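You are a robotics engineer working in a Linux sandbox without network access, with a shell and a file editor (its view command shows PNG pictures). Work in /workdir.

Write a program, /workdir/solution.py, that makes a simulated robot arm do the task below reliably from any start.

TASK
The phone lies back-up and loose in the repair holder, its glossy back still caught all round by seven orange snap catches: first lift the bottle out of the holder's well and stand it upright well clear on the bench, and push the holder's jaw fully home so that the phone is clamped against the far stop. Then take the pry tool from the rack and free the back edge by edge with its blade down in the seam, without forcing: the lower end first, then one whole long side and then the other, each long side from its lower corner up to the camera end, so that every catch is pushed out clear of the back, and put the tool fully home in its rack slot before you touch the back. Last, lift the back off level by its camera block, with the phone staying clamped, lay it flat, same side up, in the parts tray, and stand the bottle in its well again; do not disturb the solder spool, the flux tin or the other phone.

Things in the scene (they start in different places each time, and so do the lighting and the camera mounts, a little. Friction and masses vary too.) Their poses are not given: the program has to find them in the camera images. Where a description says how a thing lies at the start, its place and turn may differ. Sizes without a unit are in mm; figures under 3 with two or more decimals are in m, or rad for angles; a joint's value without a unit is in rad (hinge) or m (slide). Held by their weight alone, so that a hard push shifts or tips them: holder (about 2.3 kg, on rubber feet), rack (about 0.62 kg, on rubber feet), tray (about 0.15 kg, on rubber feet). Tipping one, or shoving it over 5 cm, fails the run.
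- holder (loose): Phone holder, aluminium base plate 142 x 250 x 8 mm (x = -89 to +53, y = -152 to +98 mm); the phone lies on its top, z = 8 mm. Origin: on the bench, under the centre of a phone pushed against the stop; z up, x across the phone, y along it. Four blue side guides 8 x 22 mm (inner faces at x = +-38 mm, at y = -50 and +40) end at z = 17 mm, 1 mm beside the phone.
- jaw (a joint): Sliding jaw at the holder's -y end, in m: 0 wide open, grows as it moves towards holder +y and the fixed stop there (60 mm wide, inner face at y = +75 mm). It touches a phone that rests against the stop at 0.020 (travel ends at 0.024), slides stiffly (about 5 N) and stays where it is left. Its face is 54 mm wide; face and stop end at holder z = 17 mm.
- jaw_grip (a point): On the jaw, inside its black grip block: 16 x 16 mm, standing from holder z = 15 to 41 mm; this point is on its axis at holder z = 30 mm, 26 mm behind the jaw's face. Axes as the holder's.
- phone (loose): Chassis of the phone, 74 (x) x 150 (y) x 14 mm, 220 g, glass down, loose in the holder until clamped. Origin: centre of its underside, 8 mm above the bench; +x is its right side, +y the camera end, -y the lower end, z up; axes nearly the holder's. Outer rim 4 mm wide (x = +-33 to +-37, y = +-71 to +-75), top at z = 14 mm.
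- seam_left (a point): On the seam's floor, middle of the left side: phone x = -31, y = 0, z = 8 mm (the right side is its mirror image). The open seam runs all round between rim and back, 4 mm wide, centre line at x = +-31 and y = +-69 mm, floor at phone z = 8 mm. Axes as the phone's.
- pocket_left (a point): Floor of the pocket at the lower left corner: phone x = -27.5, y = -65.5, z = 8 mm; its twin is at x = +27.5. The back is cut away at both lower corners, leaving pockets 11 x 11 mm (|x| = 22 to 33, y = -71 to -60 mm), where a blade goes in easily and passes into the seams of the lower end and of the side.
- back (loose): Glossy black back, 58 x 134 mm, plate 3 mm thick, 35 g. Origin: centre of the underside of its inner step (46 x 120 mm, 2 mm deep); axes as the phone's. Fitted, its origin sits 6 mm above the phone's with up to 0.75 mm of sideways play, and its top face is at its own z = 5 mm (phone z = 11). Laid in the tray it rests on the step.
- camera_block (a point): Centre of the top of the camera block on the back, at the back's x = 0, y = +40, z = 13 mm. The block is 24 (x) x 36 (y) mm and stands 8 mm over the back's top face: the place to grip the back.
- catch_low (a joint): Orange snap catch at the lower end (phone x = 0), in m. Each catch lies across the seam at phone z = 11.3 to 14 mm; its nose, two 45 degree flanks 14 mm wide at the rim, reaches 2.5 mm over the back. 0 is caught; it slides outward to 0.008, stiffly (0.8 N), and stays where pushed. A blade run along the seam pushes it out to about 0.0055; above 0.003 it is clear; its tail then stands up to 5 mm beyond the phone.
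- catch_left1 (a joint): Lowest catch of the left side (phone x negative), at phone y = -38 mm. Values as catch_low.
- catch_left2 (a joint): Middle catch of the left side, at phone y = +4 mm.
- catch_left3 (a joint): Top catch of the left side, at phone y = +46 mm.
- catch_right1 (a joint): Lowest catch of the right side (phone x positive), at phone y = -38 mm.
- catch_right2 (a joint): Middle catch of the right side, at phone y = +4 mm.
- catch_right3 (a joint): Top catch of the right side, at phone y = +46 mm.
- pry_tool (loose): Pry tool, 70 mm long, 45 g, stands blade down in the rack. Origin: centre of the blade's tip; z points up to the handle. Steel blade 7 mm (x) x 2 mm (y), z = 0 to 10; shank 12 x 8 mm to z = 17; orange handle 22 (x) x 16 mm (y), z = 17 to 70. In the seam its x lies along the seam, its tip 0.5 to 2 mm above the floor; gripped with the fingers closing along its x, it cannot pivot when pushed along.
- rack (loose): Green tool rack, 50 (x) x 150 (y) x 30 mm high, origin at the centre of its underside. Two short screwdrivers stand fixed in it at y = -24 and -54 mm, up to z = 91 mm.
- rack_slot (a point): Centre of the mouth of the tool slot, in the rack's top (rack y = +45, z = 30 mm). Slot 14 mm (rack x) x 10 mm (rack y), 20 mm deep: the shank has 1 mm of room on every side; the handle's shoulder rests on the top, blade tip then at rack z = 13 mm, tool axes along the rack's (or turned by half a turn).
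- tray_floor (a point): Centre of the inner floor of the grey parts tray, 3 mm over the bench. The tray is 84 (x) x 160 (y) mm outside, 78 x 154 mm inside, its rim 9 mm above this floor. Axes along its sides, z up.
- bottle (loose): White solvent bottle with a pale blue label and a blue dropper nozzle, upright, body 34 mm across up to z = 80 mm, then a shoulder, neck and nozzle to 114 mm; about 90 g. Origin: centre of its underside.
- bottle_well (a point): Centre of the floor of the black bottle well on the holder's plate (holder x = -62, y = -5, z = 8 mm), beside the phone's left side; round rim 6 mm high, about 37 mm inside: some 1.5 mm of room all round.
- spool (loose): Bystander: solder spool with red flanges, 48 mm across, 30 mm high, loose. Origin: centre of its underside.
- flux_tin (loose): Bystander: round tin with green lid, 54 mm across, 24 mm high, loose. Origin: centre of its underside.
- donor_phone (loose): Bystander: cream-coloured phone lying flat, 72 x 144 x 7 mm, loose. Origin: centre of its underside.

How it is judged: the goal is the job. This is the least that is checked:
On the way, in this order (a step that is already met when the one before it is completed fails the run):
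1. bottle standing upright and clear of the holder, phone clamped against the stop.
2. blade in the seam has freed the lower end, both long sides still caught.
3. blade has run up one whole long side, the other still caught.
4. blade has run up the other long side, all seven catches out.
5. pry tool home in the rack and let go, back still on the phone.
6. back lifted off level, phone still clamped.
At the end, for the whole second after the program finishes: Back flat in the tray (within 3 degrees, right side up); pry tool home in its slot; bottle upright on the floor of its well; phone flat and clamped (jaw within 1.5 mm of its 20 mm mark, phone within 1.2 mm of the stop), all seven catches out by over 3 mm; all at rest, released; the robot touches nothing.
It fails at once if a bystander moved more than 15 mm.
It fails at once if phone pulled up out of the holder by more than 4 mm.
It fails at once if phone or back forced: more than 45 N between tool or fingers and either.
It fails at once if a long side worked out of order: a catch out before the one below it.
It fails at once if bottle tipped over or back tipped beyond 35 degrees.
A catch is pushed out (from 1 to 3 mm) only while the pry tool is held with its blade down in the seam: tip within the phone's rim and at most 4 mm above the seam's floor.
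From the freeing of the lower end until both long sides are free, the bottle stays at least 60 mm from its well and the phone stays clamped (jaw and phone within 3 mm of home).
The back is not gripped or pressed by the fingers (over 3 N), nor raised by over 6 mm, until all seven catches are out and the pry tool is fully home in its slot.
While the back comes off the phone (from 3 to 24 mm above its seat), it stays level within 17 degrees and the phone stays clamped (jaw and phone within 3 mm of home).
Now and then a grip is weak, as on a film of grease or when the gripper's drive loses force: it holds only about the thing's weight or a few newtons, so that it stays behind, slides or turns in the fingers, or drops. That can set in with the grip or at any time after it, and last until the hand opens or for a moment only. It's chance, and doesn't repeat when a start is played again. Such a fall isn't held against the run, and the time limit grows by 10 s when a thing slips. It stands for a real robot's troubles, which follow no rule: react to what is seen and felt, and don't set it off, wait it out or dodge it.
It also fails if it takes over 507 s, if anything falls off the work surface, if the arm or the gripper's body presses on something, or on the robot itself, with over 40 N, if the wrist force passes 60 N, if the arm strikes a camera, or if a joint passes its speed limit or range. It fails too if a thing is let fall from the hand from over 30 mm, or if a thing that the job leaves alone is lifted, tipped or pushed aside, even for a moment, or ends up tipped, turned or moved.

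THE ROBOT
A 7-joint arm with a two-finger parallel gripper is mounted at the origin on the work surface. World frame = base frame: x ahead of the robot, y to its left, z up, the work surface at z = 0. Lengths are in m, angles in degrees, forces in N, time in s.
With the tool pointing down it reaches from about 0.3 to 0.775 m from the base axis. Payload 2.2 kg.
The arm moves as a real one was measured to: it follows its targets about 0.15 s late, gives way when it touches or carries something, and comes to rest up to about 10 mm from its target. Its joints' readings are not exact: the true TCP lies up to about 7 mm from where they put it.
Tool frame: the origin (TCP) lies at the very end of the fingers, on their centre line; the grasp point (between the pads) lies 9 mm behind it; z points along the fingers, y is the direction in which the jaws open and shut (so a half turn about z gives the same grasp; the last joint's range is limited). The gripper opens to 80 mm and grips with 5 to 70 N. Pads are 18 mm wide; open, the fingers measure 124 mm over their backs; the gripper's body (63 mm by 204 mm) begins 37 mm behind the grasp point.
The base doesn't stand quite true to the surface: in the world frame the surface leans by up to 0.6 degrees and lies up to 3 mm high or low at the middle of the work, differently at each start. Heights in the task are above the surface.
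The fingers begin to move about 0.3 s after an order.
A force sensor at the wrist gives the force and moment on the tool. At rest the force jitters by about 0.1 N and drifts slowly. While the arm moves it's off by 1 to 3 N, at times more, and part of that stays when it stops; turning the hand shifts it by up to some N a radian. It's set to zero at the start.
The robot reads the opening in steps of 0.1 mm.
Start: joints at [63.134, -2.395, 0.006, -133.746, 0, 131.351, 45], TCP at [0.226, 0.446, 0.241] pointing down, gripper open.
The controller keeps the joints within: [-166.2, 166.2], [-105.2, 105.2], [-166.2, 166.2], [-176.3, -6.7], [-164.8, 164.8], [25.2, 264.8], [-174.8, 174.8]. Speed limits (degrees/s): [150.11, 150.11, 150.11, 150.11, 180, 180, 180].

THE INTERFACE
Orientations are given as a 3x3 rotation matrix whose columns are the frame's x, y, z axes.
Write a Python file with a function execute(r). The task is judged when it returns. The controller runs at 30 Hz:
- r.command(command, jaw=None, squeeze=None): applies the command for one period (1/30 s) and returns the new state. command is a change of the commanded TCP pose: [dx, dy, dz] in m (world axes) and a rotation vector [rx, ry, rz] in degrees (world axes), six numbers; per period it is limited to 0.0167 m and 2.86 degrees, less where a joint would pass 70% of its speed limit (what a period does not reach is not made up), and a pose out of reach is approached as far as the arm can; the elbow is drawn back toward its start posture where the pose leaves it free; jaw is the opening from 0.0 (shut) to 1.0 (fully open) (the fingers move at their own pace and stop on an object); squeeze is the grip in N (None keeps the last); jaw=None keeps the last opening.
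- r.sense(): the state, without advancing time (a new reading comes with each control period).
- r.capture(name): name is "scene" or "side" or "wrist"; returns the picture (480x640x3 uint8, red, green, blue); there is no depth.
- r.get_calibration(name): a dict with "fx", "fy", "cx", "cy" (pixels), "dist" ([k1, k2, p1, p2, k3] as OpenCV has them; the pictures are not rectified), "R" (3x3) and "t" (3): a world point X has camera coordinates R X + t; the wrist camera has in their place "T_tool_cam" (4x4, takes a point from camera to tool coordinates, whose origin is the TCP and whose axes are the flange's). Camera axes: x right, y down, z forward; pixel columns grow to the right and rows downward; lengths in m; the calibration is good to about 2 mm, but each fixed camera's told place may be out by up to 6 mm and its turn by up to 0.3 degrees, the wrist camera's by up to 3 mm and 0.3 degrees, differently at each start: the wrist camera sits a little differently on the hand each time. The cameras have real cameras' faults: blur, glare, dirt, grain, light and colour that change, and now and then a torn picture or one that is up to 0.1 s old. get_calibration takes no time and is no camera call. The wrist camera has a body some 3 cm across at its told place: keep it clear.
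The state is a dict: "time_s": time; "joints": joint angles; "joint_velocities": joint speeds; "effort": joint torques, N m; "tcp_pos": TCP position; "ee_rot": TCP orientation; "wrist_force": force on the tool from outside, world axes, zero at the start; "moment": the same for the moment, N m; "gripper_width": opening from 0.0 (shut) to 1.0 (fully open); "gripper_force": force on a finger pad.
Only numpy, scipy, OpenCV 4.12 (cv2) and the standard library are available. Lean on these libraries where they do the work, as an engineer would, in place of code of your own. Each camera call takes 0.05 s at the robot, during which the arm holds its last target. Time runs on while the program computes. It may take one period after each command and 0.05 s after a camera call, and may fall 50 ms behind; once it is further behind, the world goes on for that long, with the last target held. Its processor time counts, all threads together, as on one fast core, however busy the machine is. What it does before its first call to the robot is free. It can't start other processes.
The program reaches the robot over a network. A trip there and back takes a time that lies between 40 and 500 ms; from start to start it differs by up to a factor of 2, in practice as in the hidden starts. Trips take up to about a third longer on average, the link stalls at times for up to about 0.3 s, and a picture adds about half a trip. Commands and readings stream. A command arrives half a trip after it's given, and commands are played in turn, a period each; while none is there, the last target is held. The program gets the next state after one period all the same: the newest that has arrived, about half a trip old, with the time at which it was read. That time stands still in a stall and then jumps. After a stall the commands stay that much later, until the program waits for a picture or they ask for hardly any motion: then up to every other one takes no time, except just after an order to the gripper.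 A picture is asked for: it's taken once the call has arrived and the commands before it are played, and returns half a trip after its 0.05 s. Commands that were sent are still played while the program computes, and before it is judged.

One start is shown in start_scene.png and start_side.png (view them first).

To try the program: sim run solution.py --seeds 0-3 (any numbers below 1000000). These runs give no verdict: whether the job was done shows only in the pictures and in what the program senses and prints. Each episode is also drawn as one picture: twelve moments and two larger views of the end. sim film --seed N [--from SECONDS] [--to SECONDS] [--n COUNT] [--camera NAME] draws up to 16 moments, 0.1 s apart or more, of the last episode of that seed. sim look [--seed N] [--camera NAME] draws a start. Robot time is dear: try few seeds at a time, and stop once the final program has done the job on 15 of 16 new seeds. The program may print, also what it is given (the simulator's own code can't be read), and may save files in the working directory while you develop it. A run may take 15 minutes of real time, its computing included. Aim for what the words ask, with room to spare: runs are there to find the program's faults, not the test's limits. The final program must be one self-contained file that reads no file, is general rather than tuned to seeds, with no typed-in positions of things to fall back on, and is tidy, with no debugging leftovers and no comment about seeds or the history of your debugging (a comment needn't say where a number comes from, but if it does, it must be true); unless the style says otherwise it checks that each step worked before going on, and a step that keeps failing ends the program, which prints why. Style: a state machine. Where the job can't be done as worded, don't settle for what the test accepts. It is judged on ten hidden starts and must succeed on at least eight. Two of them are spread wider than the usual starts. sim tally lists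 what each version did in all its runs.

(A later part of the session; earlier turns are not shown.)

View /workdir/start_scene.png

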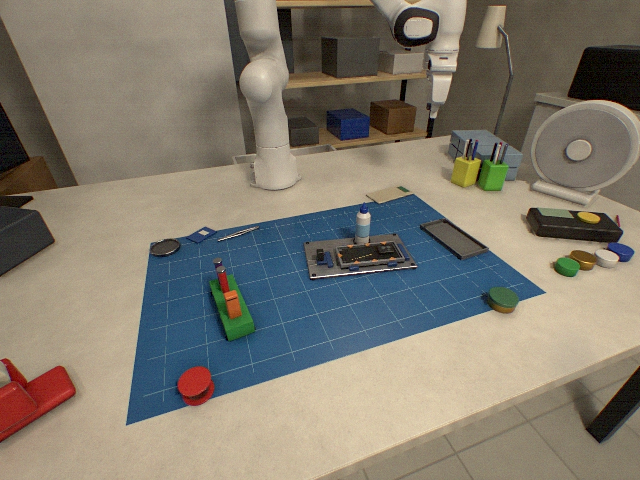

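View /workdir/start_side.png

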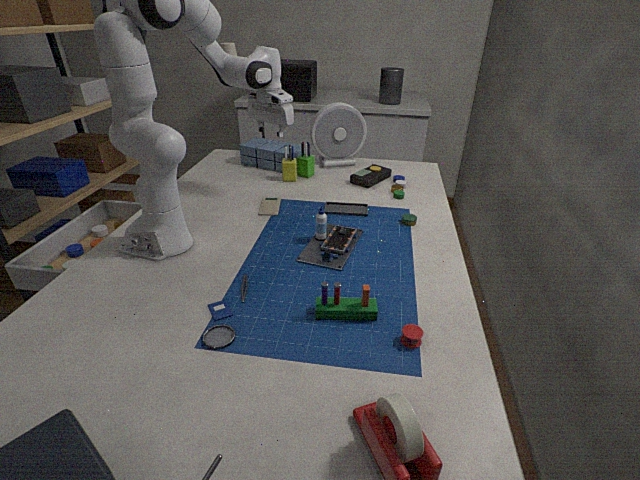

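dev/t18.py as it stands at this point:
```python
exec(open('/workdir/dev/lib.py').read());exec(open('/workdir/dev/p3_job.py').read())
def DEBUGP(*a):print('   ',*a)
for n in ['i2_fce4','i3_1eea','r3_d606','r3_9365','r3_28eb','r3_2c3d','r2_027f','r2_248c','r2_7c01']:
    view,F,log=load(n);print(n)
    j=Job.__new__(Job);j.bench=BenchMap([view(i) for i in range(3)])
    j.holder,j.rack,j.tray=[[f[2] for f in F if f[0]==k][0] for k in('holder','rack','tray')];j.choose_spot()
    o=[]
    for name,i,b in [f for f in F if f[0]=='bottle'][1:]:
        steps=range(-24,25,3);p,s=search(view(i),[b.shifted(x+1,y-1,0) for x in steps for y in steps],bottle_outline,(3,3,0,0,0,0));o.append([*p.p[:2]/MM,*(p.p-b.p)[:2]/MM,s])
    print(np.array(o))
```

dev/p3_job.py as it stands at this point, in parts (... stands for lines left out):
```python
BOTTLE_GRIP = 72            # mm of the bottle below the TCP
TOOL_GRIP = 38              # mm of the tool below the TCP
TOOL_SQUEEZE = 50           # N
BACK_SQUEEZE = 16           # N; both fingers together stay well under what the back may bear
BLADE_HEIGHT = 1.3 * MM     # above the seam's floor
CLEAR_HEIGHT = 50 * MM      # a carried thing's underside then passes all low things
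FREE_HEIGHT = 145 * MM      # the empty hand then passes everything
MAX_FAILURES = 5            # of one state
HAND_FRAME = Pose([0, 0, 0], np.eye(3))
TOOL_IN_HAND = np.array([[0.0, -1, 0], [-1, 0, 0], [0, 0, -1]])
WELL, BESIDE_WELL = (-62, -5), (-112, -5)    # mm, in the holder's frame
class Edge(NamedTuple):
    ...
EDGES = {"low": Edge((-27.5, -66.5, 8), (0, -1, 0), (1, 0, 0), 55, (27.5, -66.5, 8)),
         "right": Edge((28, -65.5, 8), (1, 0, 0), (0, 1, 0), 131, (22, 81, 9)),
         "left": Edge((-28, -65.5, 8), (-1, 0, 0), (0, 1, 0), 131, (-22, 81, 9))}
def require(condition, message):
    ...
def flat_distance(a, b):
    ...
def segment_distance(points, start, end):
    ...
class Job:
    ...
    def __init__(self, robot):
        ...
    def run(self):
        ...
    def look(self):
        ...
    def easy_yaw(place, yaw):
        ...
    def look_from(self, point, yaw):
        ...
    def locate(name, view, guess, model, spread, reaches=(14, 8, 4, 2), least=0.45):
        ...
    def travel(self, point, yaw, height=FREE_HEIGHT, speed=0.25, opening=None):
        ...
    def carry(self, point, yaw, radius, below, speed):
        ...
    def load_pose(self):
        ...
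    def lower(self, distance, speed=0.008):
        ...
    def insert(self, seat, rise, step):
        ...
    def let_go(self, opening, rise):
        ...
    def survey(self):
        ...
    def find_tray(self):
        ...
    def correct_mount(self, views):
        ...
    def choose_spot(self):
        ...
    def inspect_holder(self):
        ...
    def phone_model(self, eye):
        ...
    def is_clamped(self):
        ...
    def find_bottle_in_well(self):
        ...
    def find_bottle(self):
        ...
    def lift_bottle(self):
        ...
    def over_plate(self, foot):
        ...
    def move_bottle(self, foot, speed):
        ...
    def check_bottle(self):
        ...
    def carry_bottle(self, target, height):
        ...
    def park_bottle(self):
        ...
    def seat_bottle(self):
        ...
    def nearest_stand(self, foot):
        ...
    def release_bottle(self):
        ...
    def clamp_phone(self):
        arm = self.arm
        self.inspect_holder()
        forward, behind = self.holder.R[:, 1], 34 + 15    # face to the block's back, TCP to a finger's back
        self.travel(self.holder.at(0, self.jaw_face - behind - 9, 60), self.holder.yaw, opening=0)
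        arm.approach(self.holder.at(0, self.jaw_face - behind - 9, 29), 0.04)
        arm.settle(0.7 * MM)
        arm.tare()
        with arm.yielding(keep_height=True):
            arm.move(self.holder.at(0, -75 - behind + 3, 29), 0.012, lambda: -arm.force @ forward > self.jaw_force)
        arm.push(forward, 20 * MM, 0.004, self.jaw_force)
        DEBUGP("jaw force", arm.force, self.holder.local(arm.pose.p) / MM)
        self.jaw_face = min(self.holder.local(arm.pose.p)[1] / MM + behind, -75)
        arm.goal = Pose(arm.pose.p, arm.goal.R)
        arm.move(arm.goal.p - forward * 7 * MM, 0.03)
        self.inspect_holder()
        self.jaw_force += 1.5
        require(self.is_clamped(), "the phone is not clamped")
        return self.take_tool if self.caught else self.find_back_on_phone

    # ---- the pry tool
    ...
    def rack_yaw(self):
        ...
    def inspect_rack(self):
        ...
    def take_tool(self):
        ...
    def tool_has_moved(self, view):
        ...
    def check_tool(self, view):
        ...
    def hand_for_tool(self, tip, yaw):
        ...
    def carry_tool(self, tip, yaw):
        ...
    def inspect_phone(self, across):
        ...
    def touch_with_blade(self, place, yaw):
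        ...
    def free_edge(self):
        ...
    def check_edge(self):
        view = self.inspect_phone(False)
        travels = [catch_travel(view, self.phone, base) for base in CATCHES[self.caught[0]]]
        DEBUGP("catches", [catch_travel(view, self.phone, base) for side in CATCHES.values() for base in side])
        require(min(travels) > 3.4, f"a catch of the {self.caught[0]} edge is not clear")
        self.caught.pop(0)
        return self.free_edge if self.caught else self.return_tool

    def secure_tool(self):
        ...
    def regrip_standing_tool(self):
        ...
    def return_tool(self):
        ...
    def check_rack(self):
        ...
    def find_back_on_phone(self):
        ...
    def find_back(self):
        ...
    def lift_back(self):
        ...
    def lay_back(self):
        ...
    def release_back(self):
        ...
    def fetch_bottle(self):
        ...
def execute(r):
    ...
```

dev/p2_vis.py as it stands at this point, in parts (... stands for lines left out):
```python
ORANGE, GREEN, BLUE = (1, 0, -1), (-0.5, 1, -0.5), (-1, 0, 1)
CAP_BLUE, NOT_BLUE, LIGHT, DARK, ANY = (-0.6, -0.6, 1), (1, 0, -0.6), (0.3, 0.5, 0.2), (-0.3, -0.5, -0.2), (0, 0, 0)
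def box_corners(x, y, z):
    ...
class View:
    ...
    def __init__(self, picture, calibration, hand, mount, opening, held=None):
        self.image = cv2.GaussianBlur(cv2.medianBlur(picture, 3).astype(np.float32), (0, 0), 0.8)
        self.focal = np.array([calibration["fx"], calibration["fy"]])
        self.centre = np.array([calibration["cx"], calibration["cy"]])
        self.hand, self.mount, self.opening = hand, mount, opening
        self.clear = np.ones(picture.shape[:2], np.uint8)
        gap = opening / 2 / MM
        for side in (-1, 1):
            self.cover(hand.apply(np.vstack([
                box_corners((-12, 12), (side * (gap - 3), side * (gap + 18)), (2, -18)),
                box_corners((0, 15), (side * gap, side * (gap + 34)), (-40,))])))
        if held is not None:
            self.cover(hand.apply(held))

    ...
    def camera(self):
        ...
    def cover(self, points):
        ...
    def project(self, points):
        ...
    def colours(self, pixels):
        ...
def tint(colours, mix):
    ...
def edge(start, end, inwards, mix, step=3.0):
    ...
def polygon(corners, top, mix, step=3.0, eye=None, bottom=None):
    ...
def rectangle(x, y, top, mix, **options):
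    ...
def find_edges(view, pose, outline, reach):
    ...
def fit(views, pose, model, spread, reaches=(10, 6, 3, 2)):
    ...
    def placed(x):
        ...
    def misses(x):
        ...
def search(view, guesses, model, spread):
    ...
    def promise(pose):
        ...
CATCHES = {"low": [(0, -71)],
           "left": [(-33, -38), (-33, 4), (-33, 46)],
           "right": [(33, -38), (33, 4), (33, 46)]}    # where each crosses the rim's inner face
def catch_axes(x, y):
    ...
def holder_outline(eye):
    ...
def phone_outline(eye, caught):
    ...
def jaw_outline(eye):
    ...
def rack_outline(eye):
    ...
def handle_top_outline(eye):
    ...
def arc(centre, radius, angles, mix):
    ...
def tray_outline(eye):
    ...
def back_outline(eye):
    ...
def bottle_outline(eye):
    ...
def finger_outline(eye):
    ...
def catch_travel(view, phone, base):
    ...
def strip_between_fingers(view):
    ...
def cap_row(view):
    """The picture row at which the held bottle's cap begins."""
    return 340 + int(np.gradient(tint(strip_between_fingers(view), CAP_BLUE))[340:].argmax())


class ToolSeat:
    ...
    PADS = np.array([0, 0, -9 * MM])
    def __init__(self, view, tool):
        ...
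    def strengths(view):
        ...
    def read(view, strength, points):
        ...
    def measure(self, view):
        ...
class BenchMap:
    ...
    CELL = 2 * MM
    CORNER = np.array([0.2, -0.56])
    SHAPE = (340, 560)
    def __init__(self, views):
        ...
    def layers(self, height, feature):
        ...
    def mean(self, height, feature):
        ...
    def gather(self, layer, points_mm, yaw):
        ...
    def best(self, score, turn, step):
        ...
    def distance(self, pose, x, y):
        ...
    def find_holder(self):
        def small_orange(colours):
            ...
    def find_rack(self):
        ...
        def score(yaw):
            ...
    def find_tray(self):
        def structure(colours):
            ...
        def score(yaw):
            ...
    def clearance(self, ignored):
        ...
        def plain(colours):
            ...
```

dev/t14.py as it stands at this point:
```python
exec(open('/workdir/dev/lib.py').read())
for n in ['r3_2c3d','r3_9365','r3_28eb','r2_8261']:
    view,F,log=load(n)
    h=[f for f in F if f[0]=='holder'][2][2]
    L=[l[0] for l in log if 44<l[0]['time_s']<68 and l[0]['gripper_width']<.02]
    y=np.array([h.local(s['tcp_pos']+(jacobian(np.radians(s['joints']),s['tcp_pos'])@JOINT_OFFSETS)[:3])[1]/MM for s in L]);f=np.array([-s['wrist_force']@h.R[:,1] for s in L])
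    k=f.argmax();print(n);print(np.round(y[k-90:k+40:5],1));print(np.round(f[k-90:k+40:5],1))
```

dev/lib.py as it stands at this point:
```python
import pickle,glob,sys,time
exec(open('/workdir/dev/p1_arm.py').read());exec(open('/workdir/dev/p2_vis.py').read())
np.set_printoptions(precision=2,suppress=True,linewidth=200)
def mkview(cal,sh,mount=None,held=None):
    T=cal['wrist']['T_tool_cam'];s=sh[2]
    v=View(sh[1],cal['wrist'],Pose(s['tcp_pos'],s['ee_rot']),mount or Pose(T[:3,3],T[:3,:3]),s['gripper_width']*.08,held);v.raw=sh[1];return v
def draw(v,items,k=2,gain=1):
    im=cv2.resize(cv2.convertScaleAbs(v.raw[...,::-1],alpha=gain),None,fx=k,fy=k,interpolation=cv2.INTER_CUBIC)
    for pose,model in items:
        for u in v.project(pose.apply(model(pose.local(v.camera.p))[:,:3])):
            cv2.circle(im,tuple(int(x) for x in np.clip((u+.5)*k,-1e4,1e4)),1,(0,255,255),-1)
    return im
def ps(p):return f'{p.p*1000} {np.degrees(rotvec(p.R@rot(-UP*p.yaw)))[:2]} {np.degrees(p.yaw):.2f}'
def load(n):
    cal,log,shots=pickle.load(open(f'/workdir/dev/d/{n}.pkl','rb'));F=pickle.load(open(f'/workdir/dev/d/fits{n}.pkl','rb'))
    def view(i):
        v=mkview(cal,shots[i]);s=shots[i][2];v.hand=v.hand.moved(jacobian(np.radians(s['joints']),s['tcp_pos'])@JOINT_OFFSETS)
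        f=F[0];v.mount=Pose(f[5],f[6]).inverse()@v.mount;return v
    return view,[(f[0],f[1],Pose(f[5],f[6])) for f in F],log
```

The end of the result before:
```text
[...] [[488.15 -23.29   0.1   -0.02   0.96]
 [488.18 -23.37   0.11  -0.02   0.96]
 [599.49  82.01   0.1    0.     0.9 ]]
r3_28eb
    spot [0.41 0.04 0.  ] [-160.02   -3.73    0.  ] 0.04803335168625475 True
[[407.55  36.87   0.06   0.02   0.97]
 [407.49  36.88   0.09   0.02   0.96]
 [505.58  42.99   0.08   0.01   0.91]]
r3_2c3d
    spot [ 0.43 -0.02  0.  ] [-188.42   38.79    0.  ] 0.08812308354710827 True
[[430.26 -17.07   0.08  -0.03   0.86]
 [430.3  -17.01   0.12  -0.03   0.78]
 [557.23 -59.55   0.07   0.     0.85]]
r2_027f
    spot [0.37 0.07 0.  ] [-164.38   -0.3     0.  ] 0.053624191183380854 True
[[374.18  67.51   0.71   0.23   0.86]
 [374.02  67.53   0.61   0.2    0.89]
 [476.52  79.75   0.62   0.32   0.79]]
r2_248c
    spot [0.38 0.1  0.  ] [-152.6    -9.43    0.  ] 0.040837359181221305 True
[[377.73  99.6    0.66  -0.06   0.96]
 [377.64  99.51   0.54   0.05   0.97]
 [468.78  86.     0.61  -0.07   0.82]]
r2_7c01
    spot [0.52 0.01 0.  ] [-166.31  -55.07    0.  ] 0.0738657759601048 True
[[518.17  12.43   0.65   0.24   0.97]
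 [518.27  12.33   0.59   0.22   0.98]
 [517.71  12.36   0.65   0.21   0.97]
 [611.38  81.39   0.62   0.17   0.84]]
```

```bash
cd /workdir; python3 - <<'E'
def sub(s,a,b,n=1):
    assert s.count(a)==n,(a,s.count(a));return s.replace(a,b)
s=open('dev/p3_job.py').read()
s=sub(s,'''        require(min(travels) > 3.4,''','''        print(f"{'':10}{self.caught[0]} catches stand out by {np.round(travels, 1)} mm")
        require(min(travels) > 3.4,''')
open('dev/p3_job.py','w').write(s)
E
cat > dev/build.sh <<'E'
cd /workdir; cat dev/p1_arm.py dev/p2_vis.py dev/p3_job.py | grep -v -E "^\s*DEBUGP?\(" > solution.py; python3 -m py_compile solution.py; python3 -m pyflakes solution.py 2>&1 | head; awk 'length>120{print FILENAME": "FNR": "length}' solution.py; wc -l solution.py
E
bash dev/build.sh; sed -n '/^# -* the job/,$p' solution.py | head -330; python3 -c "
import pickle,numpy as np
cal,_,_=pickle.load(open('dev/d/i3_1eea.pkl','rb'))
for n in('scene','side'):print(n,-np.array(cal[n]['R']).T@cal[n]['t'])
print(cal['wrist'])"
```

```text
1327 solution.py
# ------------------------------------------------------------------ the job

BOTTLE_GRIP = 72            # mm of the bottle below the TCP
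TOOL_GRIP = 38              # mm of the tool below the TCP
TOOL_SQUEEZE = 50           # N
BACK_SQUEEZE = 16           # N; both fingers together stay well under what the back may bear
BLADE_HEIGHT = 1.3 * MM     # above the seam's floor
CLEAR_HEIGHT = 50 * MM      # a carried thing's underside then passes all low things
FREE_HEIGHT = 145 * MM      # the empty hand then passes everything
MAX_FAILURES = 5            # of one state
HAND_FRAME = Pose([0, 0, 0], np.eye(3))
TOOL_IN_HAND = np.array([[0.0, -1, 0], [-1, 0, 0], [0, 0, -1]])
WELL, BESIDE_WELL = (-62, -5), (-112, -5)    # mm, in the holder's frame


class Edge(NamedTuple):
    """One run of the blade, in the phone's frame (mm)."""
    pocket: tuple       # where the blade goes in
    outward: tuple      # direction of the rim
    along: tuple        # direction of the run
    length: float
    gauge: tuple        # a firm place near the run's end, touched to learn the floor's slope


EDGES = {"low": Edge((-27.5, -66.5, 8), (0, -1, 0), (1, 0, 0), 55, (27.5, -66.5, 8)),
         "right": Edge((28, -65.5, 8), (1, 0, 0), (0, 1, 0), 131, (22, 81, 9)),
         "left": Edge((-28, -65.5, 8), (-1, 0, 0), (0, 1, 0), 131, (-22, 81, 9))}


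def require(condition, message):
    if not condition:
        raise StepFailed(message)


def flat_distance(a, b):
    return np.linalg.norm(a[..., :2] - b[..., :2], axis=-1)


def segment_distance(points, start, end):
    span, offsets = end[:2] - start[:2], points[..., :2] - start[:2]
    share = np.clip(offsets @ span / (span @ span + 1e-12), 0, 1)
    return np.linalg.norm(offsets - share[..., None] * span, axis=-1)


class Job:
    """The state machine: each state does one step, checks it and returns the next state."""

    def __init__(self, robot):
        self.arm = Arm(robot)
        self.calibration = robot.get_calibration("wrist")
        told = np.array(self.calibration["T_tool_cam"])
        self.mount = Pose(told[:3, 3], told[:3, :3])
        self.bench = self.holder = self.phone = self.rack = self.tray = self.bottle = self.back = None
        self.jaw_face = -91             # mm along the holder
        self.jaw_force = 8              # N
        self.sidestep = np.zeros(3)     # a failed state looks again from a little aside
        self.spot = None                # where the bottle waits
        self.way_is_bare = False        # between the well and that spot
        self.load = None                # the held thing's pose in the hand
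        self.first_cap_row = self.tool_seat = None
        self.caught, self.untouched = list(EDGES), list(EDGES)
        self.back_is_laid = False

    def run(self):
        after_failure = {self.lift_bottle: self.release_bottle, self.park_bottle: self.release_bottle,
                         self.seat_bottle: self.release_bottle, self.take_tool: self.secure_tool,
                         self.free_edge: self.secure_tool, self.check_edge: self.secure_tool,
                         self.return_tool: self.secure_tool, self.lift_back: self.release_back,
                         self.lay_back: self.release_back}
        state, failures = self.survey, Counter()
        while state:
            print(f"{self.arm.state['time_s']:6.1f} s  {state.__name__}")
            self.sidestep = rot(UP * 2.4 * failures[state]) @ [15 * MM, 0, 0] * bool(failures[state])
            try:
                state = state()
            except StepFailed as failure:
                failures[state] += 1
                print(f"{self.arm.state['time_s']:6.1f} s  {state.__name__} failed: {failure}")
                if failures[state] >= MAX_FAILURES:
                    print(f"Giving up: {state.__name__} keeps failing ({failure}).")
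                    return
                state = after_failure.get(state, state)
        print("Done.")

    # ---- looking and moving

    def look(self):
        picture = self.arm.picture()
        hidden = self.load.apply(box_corners((-13, 13), (-10, 10), (0, 70))) if self.tool_seat else None
        return View(picture, self.calibration, self.arm.pose, self.mount, self.arm.opening, hidden)

    @staticmethod
    def easy_yaw(place, yaw):
        """Of a heading and its reverse, the one that keeps the last joint far from its limits."""
        middle = np.arctan2(place[1], place[0]) / 2 + np.radians(35)
        return middle + wrap(yaw - middle, np.pi)

    def look_from(self, point, yaw):
        self.travel(point + self.sidestep, yaw, opening=MAX_OPENING)
        return self.look()

    @staticmethod
    def locate(name, view, guess, model, spread, reaches=(14, 8, 4, 2), least=0.45):
        pose, share = fit([view], guess, model, spread, reaches)
        require(share >= least, f"cannot make out the {name}")
        return pose

    def travel(self, point, yaw, height=FREE_HEIGHT, speed=0.25, opening=None):
        """Up to `height`, across, and down to `point`."""
        arm, height = self.arm, max(height, point[2])
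        if arm.goal.p[2] < min(height, FREE_HEIGHT) - 10 * MM:
            arm.move(np.r_[arm.goal.p[:2], min(height, FREE_HEIGHT)], 0.6 * speed)
        if opening is not None:
            arm.open(opening)
        arm.move(Pose(np.r_[point[:2], height], hand_down(yaw)), speed)
        if height > point[2]:
            arm.move(point, 0.5 * speed)

    def carry(self, point, yaw, radius, below, speed):
        """Travel as low as a thing of this radius, hanging this far below the TCP, safely can."""
        height = self.holder.p[2] + CLEAR_HEIGHT + below
        for place, top in ((self.bottle.p, 114), (self.rack.at(0, 45, 0), 83 * (self.tool_seat is None)),
                           (self.rack.at(0, -24, 0), 91), (self.rack.at(0, -54, 0), 91)):
            passing = segment_distance(place, self.arm.goal.p, point)
            if passing < radius + 28 * MM:
                height = max(height, place[2] + (top + 12) * MM + below)
            elif passing < 130 * MM:    # only the gripper's body, 46 mm above the TCP, goes over it
                height = max(height, place[2] + (top + 12 - 46) * MM)
        self.travel(point, yaw, height, speed)

    @property
    def load_pose(self):
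        return self.arm.pose @ self.load

    def lower(self, distance, speed=0.008):
        """Go down until something carries the hand or its load; True if something did."""
        self.arm.tare()
        met = self.arm.push(-UP, distance, speed, 1.2) > 0.8
        self.arm.relax(UP)
        return met

    def insert(self, seat, rise, step):
        """Lower the load into its socket at hand pose `seat`, trying all round if it lands on the edge."""
        arm = self.arm
        for angle in [None, 0, 180, 90, 270, 45, 225, 135, 315]:
            shift = np.zeros(3) if angle is None else rot(UP * np.radians(angle)) @ seat.R[:, 0] * step
            arm.approach(Pose(seat.p + shift + UP * rise, seat.R), 0.02)
            arm.settle()
            self.lower(rise + 6 * MM)
            if arm.pose.p[2] < seat.p[2] + 3 * MM:
                return
            arm.move(arm.goal.p + UP * 3 * MM, 0.02)
            arm.rest()
        raise StepFailed("it does not go into its place")

    def let_go(self, opening, rise):
        self.arm.open(opening)
        self.load = self.tool_seat = None
        self.arm.wait_for_fingers()
        self.arm.move(self.arm.goal.p + UP * rise, 0.08)

    # ---- finding the things

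    def survey(self):
        views = []
        for y in (0.29, 0.02, -0.25):
            self.arm.move(Pose(self.sidestep + [0.53, y, 0.4], rot([0, -0.34, 0]) @ hand_down(0)), 0.3)
            views.append(self.look())
        self.correct_mount(views)
        self.bench, found = BenchMap(views), []
        for name, find, model in (("holder", self.bench.find_holder, holder_outline),
                                  ("rack", self.bench.find_rack, rack_outline)):
            pose, share = fit(views, find(), model, (4, 4, 0, 0, 0, 3), (6, 4, 3))
            require(share > 0.4, f"cannot find the {name}")
            found.append(pose)
        self.holder, self.rack = found
        self.tray = self.bench.find_tray()
        return self.find_tray

    def find_tray(self):
        """Look closely at what the survey took for the tray; if it is not, try the next likeliest thing."""
        rough = self.tray
        yaw = self.easy_yaw(rough.p, rough.yaw + np.pi / 2)
        view = self.look_from(np.r_[rough.p[:2], 0.19] + hand_down(yaw)[:, 0] * 20 * MM, yaw)
        guesses = [rough @ Pose.flat(x * MM, y * MM, 0, np.radians(turn))
                   for x in range(-12, 13, 4) for y in range(-16, 17, 4) for turn in range(-8, 9, 4)]
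        self.tray, share = search(view, guesses, tray_outline, (3, 3, 2, 0, 0, 2))
        if share < 0.65:
            self.tray = self.bench.find_tray() if self.sidestep.any() else rough
            raise StepFailed("cannot make out the tray")
        self.choose_spot()
        return self.find_bottle_in_well

    def correct_mount(self, views):
        """The fingertips' place in the pictures tells where the camera really sits."""
        own = [copy(view) for view in views]
        for view in own:
            view.hand, view.clear = HAND_FRAME, np.ones_like(view.clear)
        seen, share = fit(own, HAND_FRAME, finger_outline, (3, 3, 3, 0, 0, 0), (18, 10, 5, 3))
        require(share > 0.35, "cannot make out the fingertips")
        self.mount = seen.inverse() @ self.mount
        for view in views:
            view.mount = self.mount

    def choose_spot(self):
        """The nearest bare place for the bottle that the hand will not need later."""
        bench, holder = self.bench, self.holder
        places, beside = bench.places, holder.at(*BESIDE_WELL, 0)
        plate, reach = bench.distance(holder, (-89, 53), (-152, 98)), np.linalg.norm(places, axis=2)
        behind_bottle = bench.distance(holder, (-100, -89), (-20, 10)) < 20 * MM
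        clearance = bench.clearance((plate < 10 * MM) | behind_bottle)
        margins = [clearance - 35 * MM, plate - 45 * MM, reach - 0.33, 0.72 - reach,
                   flat_distance(places, holder.at(*WELL, 0)) - 90 * MM,
                   bench.distance(holder, (-130, 130), (-101, -37)) - 35 * MM,
                   bench.distance(holder, (-65, 90), (-255, 170)) - 35 * MM,
                   bench.distance(self.rack, (-25, 25), (-75, 75)) - 70 * MM,
                   flat_distance(places, self.rack.at(0, 45, 0)) - 140 * MM,
                   bench.distance(self.tray, (-30, 30), (-145, 145)) - 40 * MM,
                   0.05 * (segment_distance(places, holder.at(0, 40, 0), self.tray.p) - 160 * MM)]
        cost = flat_distance(places, beside) + 30 * sum(np.maximum(-margin, 0) for margin in margins)
        cost[np.minimum(clearance, plate) < 24 * MM] = np.inf
        require(np.isfinite(cost.min()), "no free place for the bottle")
        spot = np.r_[places[np.unravel_index(cost.argmin(), cost.shape)], holder.p[2]]
        self.spot = holder.apply(holder.local(spot) * [1, 1, 0])
        way = tuple(np.rint((np.linspace(beside, spot, 40)[:, :2] - bench.CORNER) / bench.CELL).astype(int).T)
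        self.way_is_bare = clearance[way].min() > 23 * MM and plate[way].min() > 19 * MM

    def inspect_holder(self):
        """From above with an empty hand: the holder, the phone in it and the jaw."""
        view = self.look_from(self.holder.at(10, -35, 190), self.holder.yaw)
        self.holder = self.locate("holder", view, self.holder, holder_outline, (3, 3, 3, 0, 0, 1))
        slack, reaches = (2, (10, 6, 3, 2)) if self.untouched else (0, (4, 3, 2))
        self.phone = self.locate("phone", view, self.holder.shifted(0, -slack, 8), self.phone_model,
                                 (1, 4, 0, 0, 0, 0.4), reaches, 0.35)
        jaw = self.locate("jaw", view, self.holder.shifted(0, self.jaw_face, 0), jaw_outline,
                          (0.3, 5, 0, 0, 0, 0), least=0.25)
        self.jaw_face = self.holder.local(jaw.p)[1] / MM
        return view

    def phone_model(self, eye):
        return phone_outline(eye, self.untouched)

    def is_clamped(self):
        return self.holder.local(self.phone.p)[1] > -0.8 * MM and self.jaw_face > -76

    # ---- the bottle

    def find_bottle_in_well(self):
        self.bottle = self.locate("bottle", self.inspect_holder(), self.holder.shifted(*WELL, 8),
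                                  bottle_outline, (1, 1, 0, 0, 0, 0), (8, 4, 2), 0.35)
        return self.lift_bottle

    def find_bottle(self):
        """Look where the bottle was last let go; it may stand on the bench, in the well or on its rim."""
        last = self.bottle.p
        view = self.look_from(np.r_[last[:2], self.holder.p[2] + FREE_HEIGHT], self.holder.yaw)
        x, y, z = self.holder.local(last) / MM
        on_rim = 2.5 < np.hypot(x - WELL[0], y - WELL[1]) < 22 and z > 11
        level = 14 if on_rim else 8 if x > -89 and -152 < y < 98 else 0
        level = z if abs(z - level) < 2.5 else level
        steps = range(-24, 25, 3)
        guesses = [self.holder.shifted(x + dx, y + dy, level) for dx in steps for dy in steps]
        bottle, share = search(view, guesses, bottle_outline, (3, 3, 0, 0, 0, 0))
        require(share > 0.45, "cannot see the bottle standing upright")
        self.bottle = bottle
        from_well = flat_distance(bottle.p, self.holder.at(*WELL, 0))
        if self.back_is_laid and not on_rim and from_well < 3.5 * MM:
            return None
        if not self.back_is_laid and flat_distance(bottle.p, self.spot) < 8 * MM:
            return self.clamp_phone
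        return self.lift_bottle

    def lift_bottle(self):
        arm, foot = self.arm, self.bottle.p
        self.travel(foot + UP * 128 * MM, self.holder.yaw, opening=60 * MM)
        arm.approach(foot + UP * 92 * MM, 0.06)
        arm.settle(0.6 * MM)
        arm.approach(foot + UP * (BOTTLE_GRIP + 4) * MM, 0.025, 3)
        if self.lower(4 * MM):    # its nozzle met the palm: it stands higher than thought
            foot = np.r_[foot[:2], arm.pose.p[2] - 68 * MM]
        arm.move(foot + UP * BOTTLE_GRIP * MM, 0.02)
        arm.settle(0.5 * MM)
        self.load = Pose(arm.pose.local(foot) * [1, 0, 1], arm.pose.R.T)
        arm.grip(33.5 * MM, 35)
        self.first_cap_row = cap_row(self.look())
        self.move_bottle(np.r_[foot[:2], self.holder.p[2] + (19 if self.over_plate(foot) else 7) * MM], 0.02)
        self.check_bottle()
        return self.seat_bottle if self.back_is_laid else self.park_bottle

    def over_plate(self, foot):
        x, y, _ = self.holder.local(foot) / MM
        return x > -109 and -172 < y < 118

    def move_bottle(self, foot, speed):
        self.arm.move(foot - self.arm.goal.R @ self.load.p, speed)

    def check_bottle(self):
        shift = cap_row(self.look()) - self.first_cap_row
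        if abs(shift) > 6:
            raise Slipped("the bottle moved in the fingers")

    def carry_bottle(self, target, height):
        """Change to this height (mm) and go on, slowly, until the bottle hangs over `target`."""
        height = self.holder.p[2] + (height if self.way_is_bare else 40) * MM
        self.move_bottle(np.r_[self.arm.goal.apply(self.load.p)[:2], height], 0.04)
        self.move_bottle(np.r_[target[:2], height], 0.04)

    def park_bottle(self):
        if self.way_is_bare and self.over_plate(self.load_pose.p):
            self.carry_bottle(self.holder.at(*BESIDE_WELL, 0), 19)
        self.carry_bottle(self.spot, 7)
        self.move_bottle(self.spot + UP * 6 * MM, 0.04)
        self.arm.wait(1.0)
        require(self.lower(14 * MM), "the bottle did not meet the bench")
        return self.release_bottle

    def seat_bottle(self):
        if self.way_is_bare and not self.over_plate(self.load_pose.p):
            self.carry_bottle(self.holder.at(*BESIDE_WELL, 0), 7)
        self.carry_bottle(self.holder.at(*WELL, 0), 19)
        self.check_bottle()
        self.move_bottle(self.holder.at(*WELL, 19), 0.03)
        facing = self.arm.goal.R
        self.insert(Pose(self.holder.at(*WELL, 8) - facing @ self.load.p, facing), 10 * MM, 1.8 * MM)
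        return self.release_bottle

    def nearest_stand(self, foot):
        """The nearest level place that is known to be free for the bottle."""
        places = [self.holder.at(*WELL, 8), self.spot]
        if flat_distance(foot, self.bottle.p) < 3 * MM:
scene [ 1.07719594 -0.1978809   0.48394677]
side [ 0.62686589 -0.96936035  0.68867537]
{'fx': 489.59, 'fy': 489.59, 'cx': 316.41, 'cy': 217.19, 'dist': array([0., 0., 0., 0., 0.]), 'T_tool_cam': array([[-3.23780513e-04, -9.42884952e-01, -3.33118392e-01,
         7.25944787e-02],
       [ 9.99999641e-01, -5.66307290e-04,  6.30953528e-04,
        -1.18058697e-02],
       [-7.83563961e-04, -3.33118068e-01,  9.42884796e-01,
        -9.24120439e-02],
       [ 0.00000000e+00,  0.00000000e+00,  0.00000000e+00,
         1.00000000e+00]])}
```

```bash
cd /workdir; python3 - <<'E'
def sub(s,a,b,n=1):
    assert s.count(a)==n,(a,s.count(a));return s.replace(a,b)
s=open('dev/p3_job.py').read()
s=sub(s,"[1] > -0.8 * MM and self.jaw_face > -76","[1] > -1.1 * MM and self.jaw_face > -76")
s=sub(s,'''        return self.take_tool if self.caught else self.find_back_on_phone

    # ---- the pry''','''        if self.caught:
            return self.take_tool
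        return self.find_bottle if self.back_is_laid else self.find_back_on_phone

    # ---- the pry''')
open('dev/p3_job.py','w').write(s)
s=open('dev/p2_vis.py').read()
s=sub(s,'''        self.image = cv2.GaussianBlur(cv2.medianBlur(picture, 3).astype(np.float32), (0, 0), 0.8)
        self.focal = np.array([calibration["fx"], calibration["fy"]])
        self.centre = np.array([calibration["cx"], calibration["cy"]])
''','''        self.focal = np.array([calibration["fx"], calibration["fy"]])
        self.centre = np.array([calibration["cx"], calibration["cy"]])
        if np.any(calibration["dist"]):
            matrix = np.vstack([np.c_[np.diag(self.focal), self.centre], UP])
            picture = cv2.undistort(picture, matrix, np.array(calibration["dist"], float))
        self.image = cv2.GaussianBlur(cv2.medianBlur(picture, 3).astype(np.float32), (0, 0), 0.8)
''')
open('dev/p2_vis.py','w').write(s)
E
bash dev/build.sh; sim run solution.py --seeds 30-33 > dev/f1.txt 2>&1; grep -v -E "s  [a-z_]+$" dev/f1.txt
```

```text
1332 solution.py
seed 30: ran (272.26 s, 2.16 s of it while the program computed)
  peaks (forces smoothed over 0.04 s; joint_speed as a share of its limit): {'wrist_N': 9.7, 'joint_speed': 0.37}
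  printed:
              low catches stand out by [6.] mm
              right catches stand out by [5.8 5.2 5.5] mm
              left catches stand out by [6.  5.8 4.8] mm
     262.1 s  seat_bottle failed: the bottle moved in the fingers
    Done.
seed 31: ran (304.06 s, 1.95 s of it while the program computed)
  peaks (forces smoothed over 0.04 s; joint_speed as a share of its limit): {'wrist_N': 9.36, 'joint_speed': 0.33}
  printed:
              low catches stand out by [6.2] mm
              right catches stand out by [6.  5.8 6. ] mm
              left catches stand out by [5.5 5.2 4.8] mm
    Done.
seed 32: ran (322.73 s, 2.23 s of it while the program computed)
  peaks (forces smoothed over 0.04 s; joint_speed as a share of its limit): {'wrist_N': 10.32, 'joint_speed': 0.4}
  printed:
              low catches stand out by [6.] mm
              right catches stand out by [5.5 5.2 5.8] mm
              left catches stand out by [6.  6.  5.8] mm
     280.0 s  lift_bottle failed: the grip went weak
    Done.
seed 33: ran (282.4 s, 2.12 s of it while the program computed)
  peaks (forces smoothed over 0.04 s; joint_speed as a share of its limit): {'wrist_N': 9.73, 'joint_speed': 0.43}
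  printed:
              low catches stand out by [5.5] mm
              right catches stand out by [5.8 5.5 5.8] mm
              left catches stand out by [5.8 5.8 5. ] mm
    Done.
seed 30 drawn, picture: /workdir/pics/film_25_30.png
seed 31 drawn, picture: /workdir/pics/film_25_31.png
seed 32 drawn, picture: /workdir/pics/film_25_32.png
seed 33 drawn, picture: /workdir/pics/film_25_33.png
4 run
```

```bash
cd /workdir; python3 -c "
import cv2;print(cv2.imread('pics/film_25_30.png').shape)"; sed -n 1,50p dev/f1.txt | tail -22
```

View /workdir/pics/film_25_30.png

```text
(1125, 1200, 3)
     238.3 s  fetch_bottle
     242.5 s  find_bottle
     245.7 s  lift_bottle
     257.4 s  seat_bottle
     262.1 s  seat_bottle failed: the bottle moved in the fingers
     262.1 s  release_bottle
     267.8 s  find_bottle
    Done.
seed 31: ran (304.06 s, 1.95 s of it while the program computed)
  peaks (forces smoothed over 0.04 s; joint_speed as a share of its limit): {'wrist_N': 9.36, 'joint_speed': 0.33}
  printed:
       0.0 s  survey
      11.5 s  find_tray
      17.4 s  find_bottle_in_well
      22.3 s  lift_bottle
      36.2 s  park_bottle
      43.2 s  release_bottle
      45.4 s  find_bottle
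      48.5 s  clamp_phone
      70.4 s  take_tool
      89.1 s  free_edge
     120.5 s  check_edge
```

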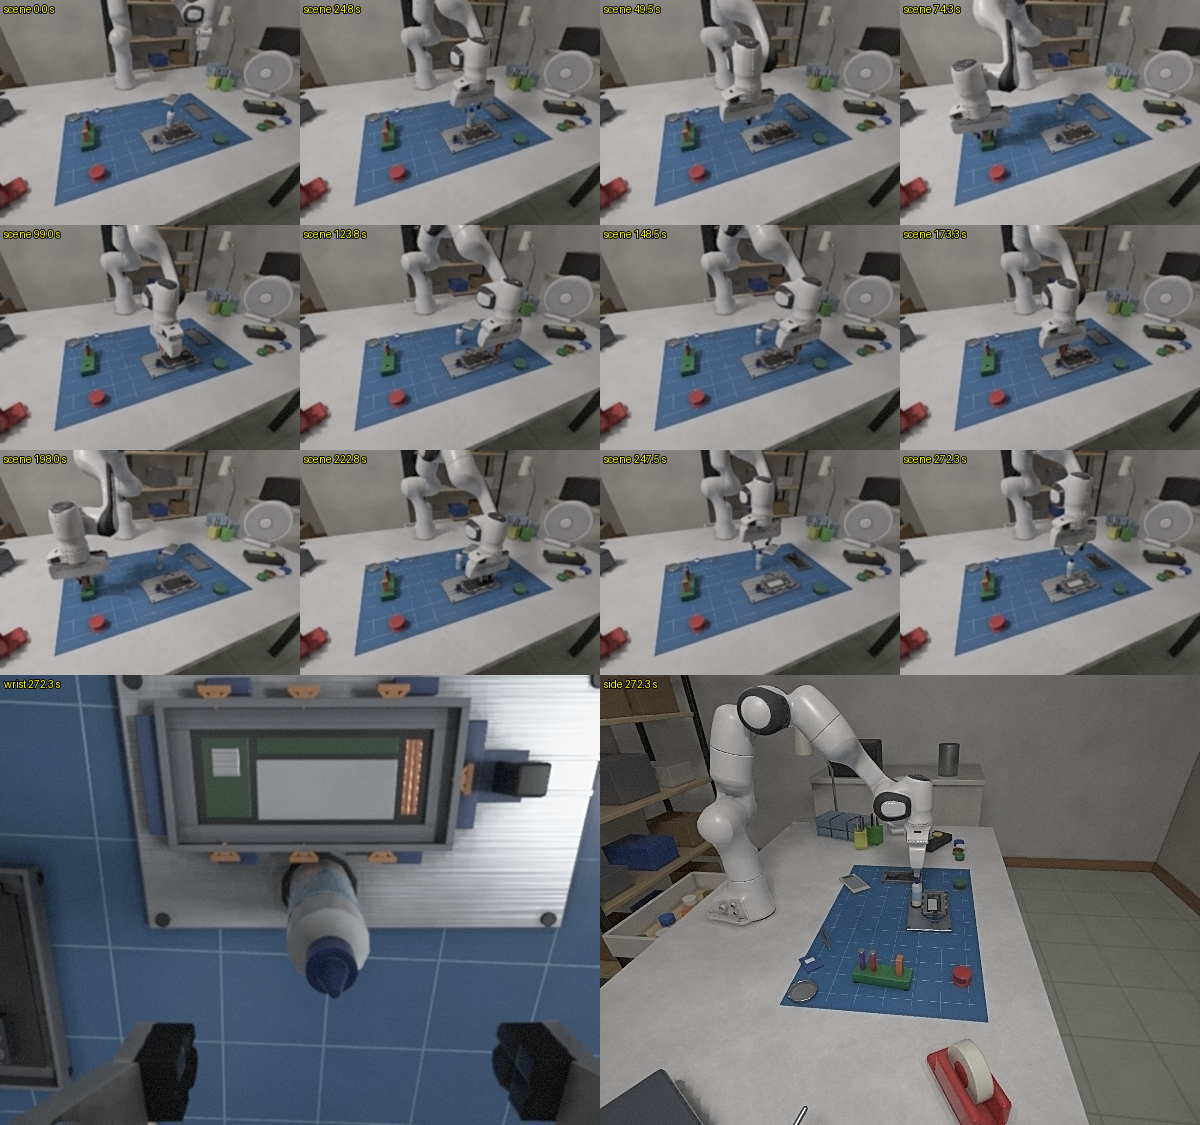

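```bash
cd /workdir; sim film --seed 30 --from 253.5 --to 264.5 --n 12 --camera wrist | tail -1; cp pics/$(ls -t pics | head -1) dev/a.png; python3 - <<'E'
import cv2,numpy as np
ims=[cv2.imread(f'/workdir/pics/film_25_{s}.png')[675:] for s in (31,32,33)]
cv2.imwrite('/workdir/dev/b.png',np.vstack(ims))
E
```

View /workdir/dev/a.png

View /workdir/dev/b.png

```text
picture: /workdir/pics/part_1_30.png
```

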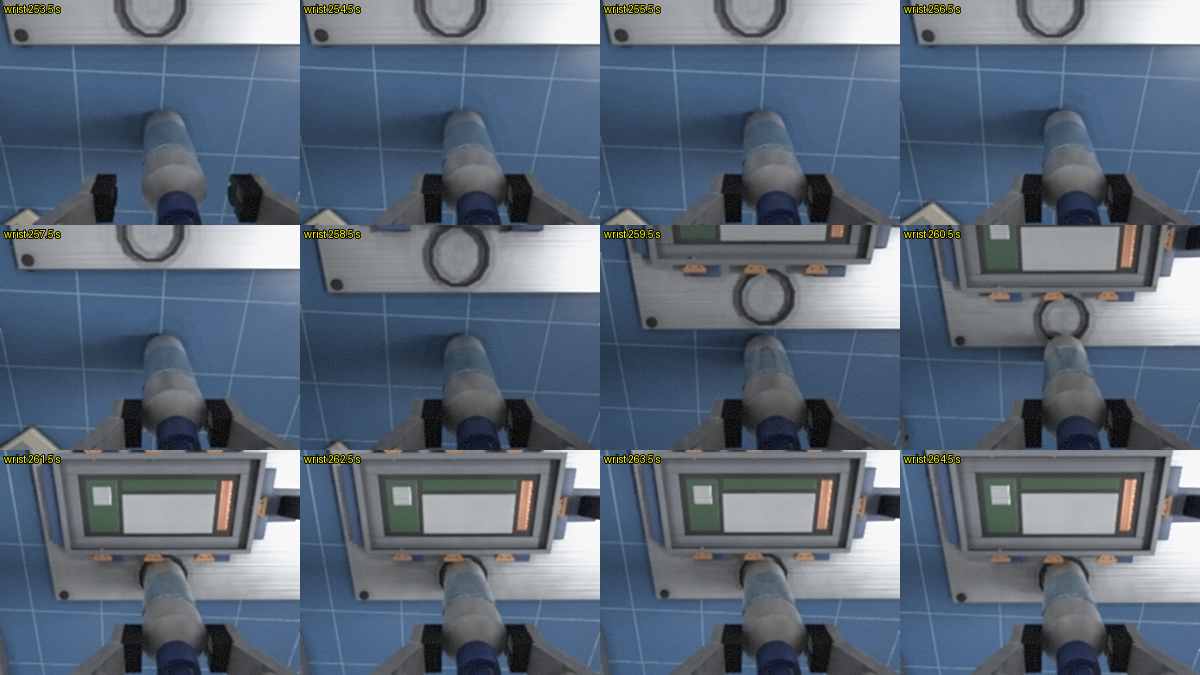

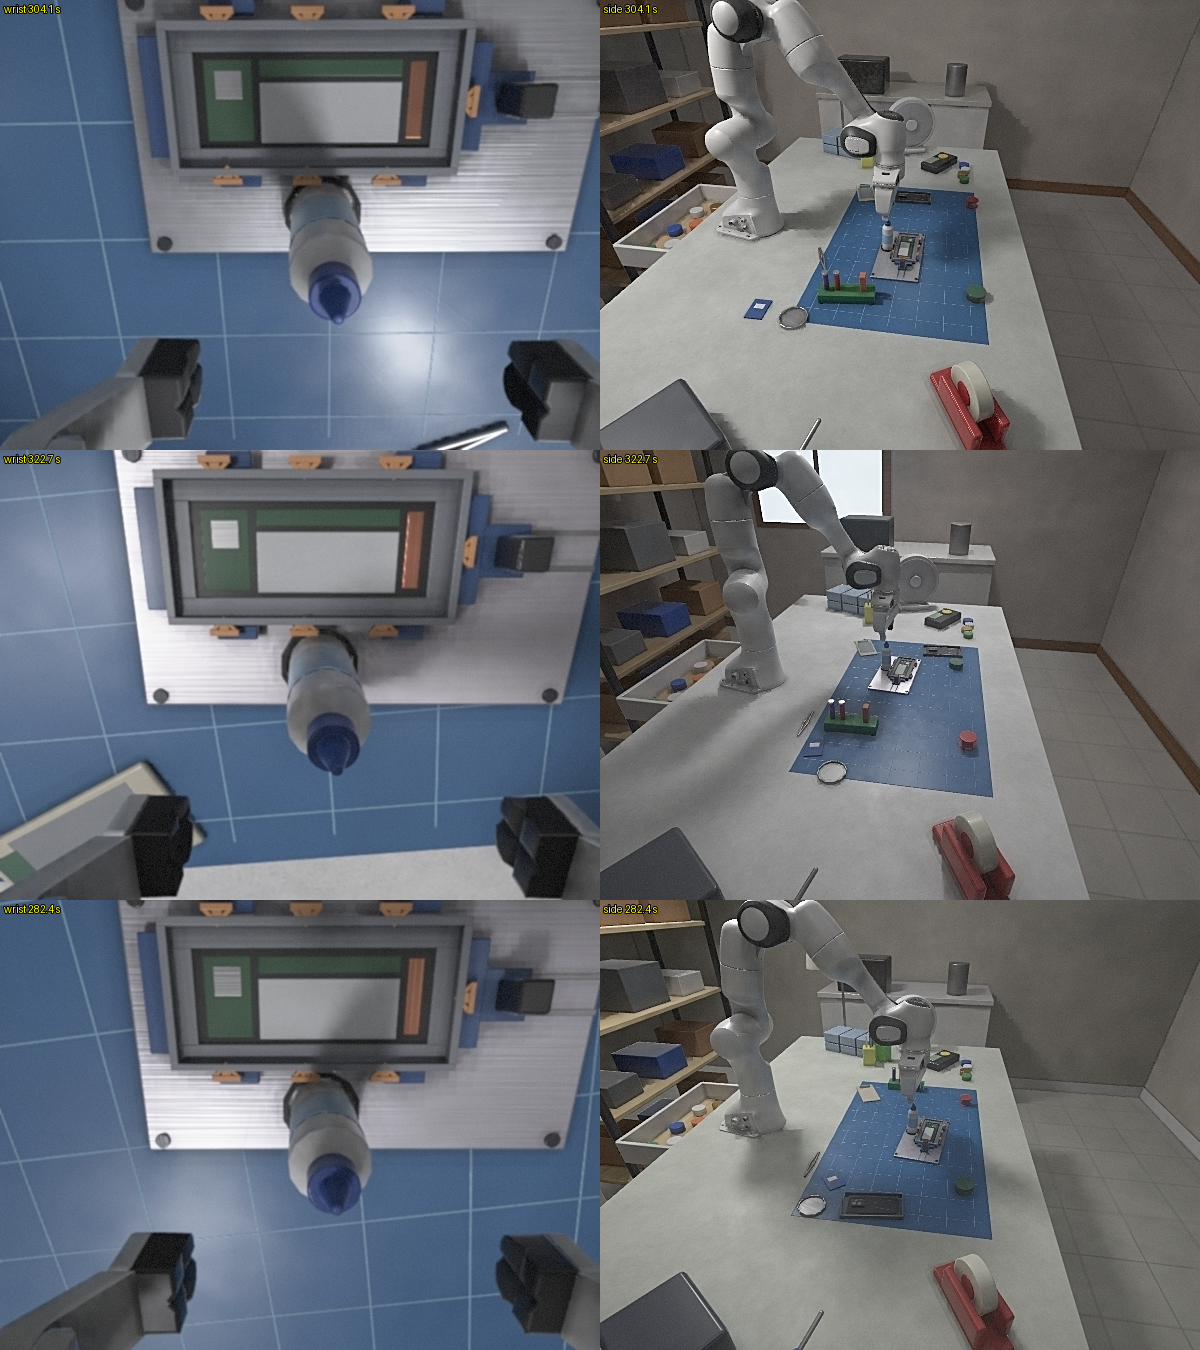

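```bash
cd /workdir; python3 - <<'E'
def sub(s,a,b,n=1):
    assert s.count(a)==n,(a,s.count(a));return s.replace(a,b)
s=open('dev/p2_vis.py').read()
s=sub(s,'''    """The picture row at which the held bottle's cap begins."""
    return 340 + int(np.gradient(tint(strip_between_fingers(view), CAP_BLUE))[340:].argmax())''','''    """The picture row at which the held bottle's white shoulder gives way to its dark cap."""
    red = strip_between_fingers(view)[340:, 0]
    return 340 + int(np.gradient(gaussian_filter1d(red, 2)).argmin())''')
open('dev/p2_vis.py','w').write(s)
E
cat > dev/t19.py <<'E'
exec(open('/workdir/dev/lib.py').read())
N=['i1_fce4','i2_fce4','i3_1eea','r3_d606','r3_9365','r3_28eb','r3_2c3d','r2_027f','r2_248c','r2_7c01','r2_8261','r1_311b']
for n in N:
    view,F,log=load(n);cal,_,shots=pickle.load(open(f'/workdir/dev/d/{n}.pkl','rb'))
    print(n,[cap_row(view(i)) for i,s in enumerate(shots) if abs(s[2]['gripper_width']*80-32.6)<.8])
for n in N[1:]:
    view,F,log=load(n)
    T=[[f[2] for f in F if f[0]==k][0] for k in('holder','rack','tray')];out=[]
    for k,(t,half) in enumerate(zip(T,(.089,.075,.08))):
        vs=[view(i) for i in range(3)]
        for v in vs:
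            row=int(v.project(t.p-[half-.035,0,0])[1]);v.clear[row:]=0
        b=BenchMap(vs);g=[b.find_holder(),b.find_rack(),b.find_tray()][k]
        s=1
        if k<2:g,s=fit(vs,g,(holder_outline,rack_outline)[k],(4,4,0,0,0,3),(6,4,3))
        out+=[np.linalg.norm((g.p-t.p)[:2])/MM,np.degrees(wrap(g.yaw-t.yaw,np.pi if k==2 else 2*np.pi)),s]
    print(n,np.array(out))
E
python3 dev/t19.py
```

```text
i1_fce4 [388, 388]
i2_fce4 [388, 388, 378, 378, 377]
i3_1eea [404, 404, 403, 403, 404, 404, 404]
r3_d606 [406, 406, 411, 411, 411]
r3_9365 [398, 398, 396, 396, 396]
r3_28eb [401, 402, 402, 402, 402]
r3_2c3d [397, 397, 401, 401, 401]
r2_027f [396, 396, 396, 396, 396]
r2_248c [377, 377, 382, 382, 382]
r2_7c01 [406, 406, 407, 407, 409, 409, 408]
r2_8261 [392, 392]
r1_311b [419, 418]
i2_fce4 [ 0.22 -0.    1.    0.17 -0.08  0.84  5.81 -1.6   1.  ]
i3_1eea [  0.88  -0.07   0.99   0.03  -0.13   0.86  37.77 -87.3    1.  ]
r3_d606 [ 0.25 -0.01  0.91  1.15  0.02  1.    3.81 -1.45  1.  ]
r3_9365 [ 0.05  0.08  0.98  0.4   0.01  0.91  2.7  -2.02  1.  ]
r3_28eb [ 0.47 -0.04  1.    0.42  0.02  0.75  2.04  1.3   1.  ]
r3_2c3d [ 0.92 -0.11  0.97  0.08  0.03  0.86  5.69  0.21  1.  ]
r2_027f [ 0.52  0.01  1.    2.   -0.03  0.92  3.21 -0.58  1.  ]
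r2_248c [ 1.34 -0.23  0.74  0.22 -0.    1.    3.08  0.17  1.  ]
r2_7c01 [ 0.35  0.01  1.    0.29 -0.03  0.96  2.18  0.22  1.  ]
r2_8261 [ 0.36 -0.02  1.    0.69 -0.1   1.    3.05  1.07  1.  ]
r1_311b [ 0.33 -0.04  1.    0.13  0.    1.    2.85  0.24  1.  ]
```

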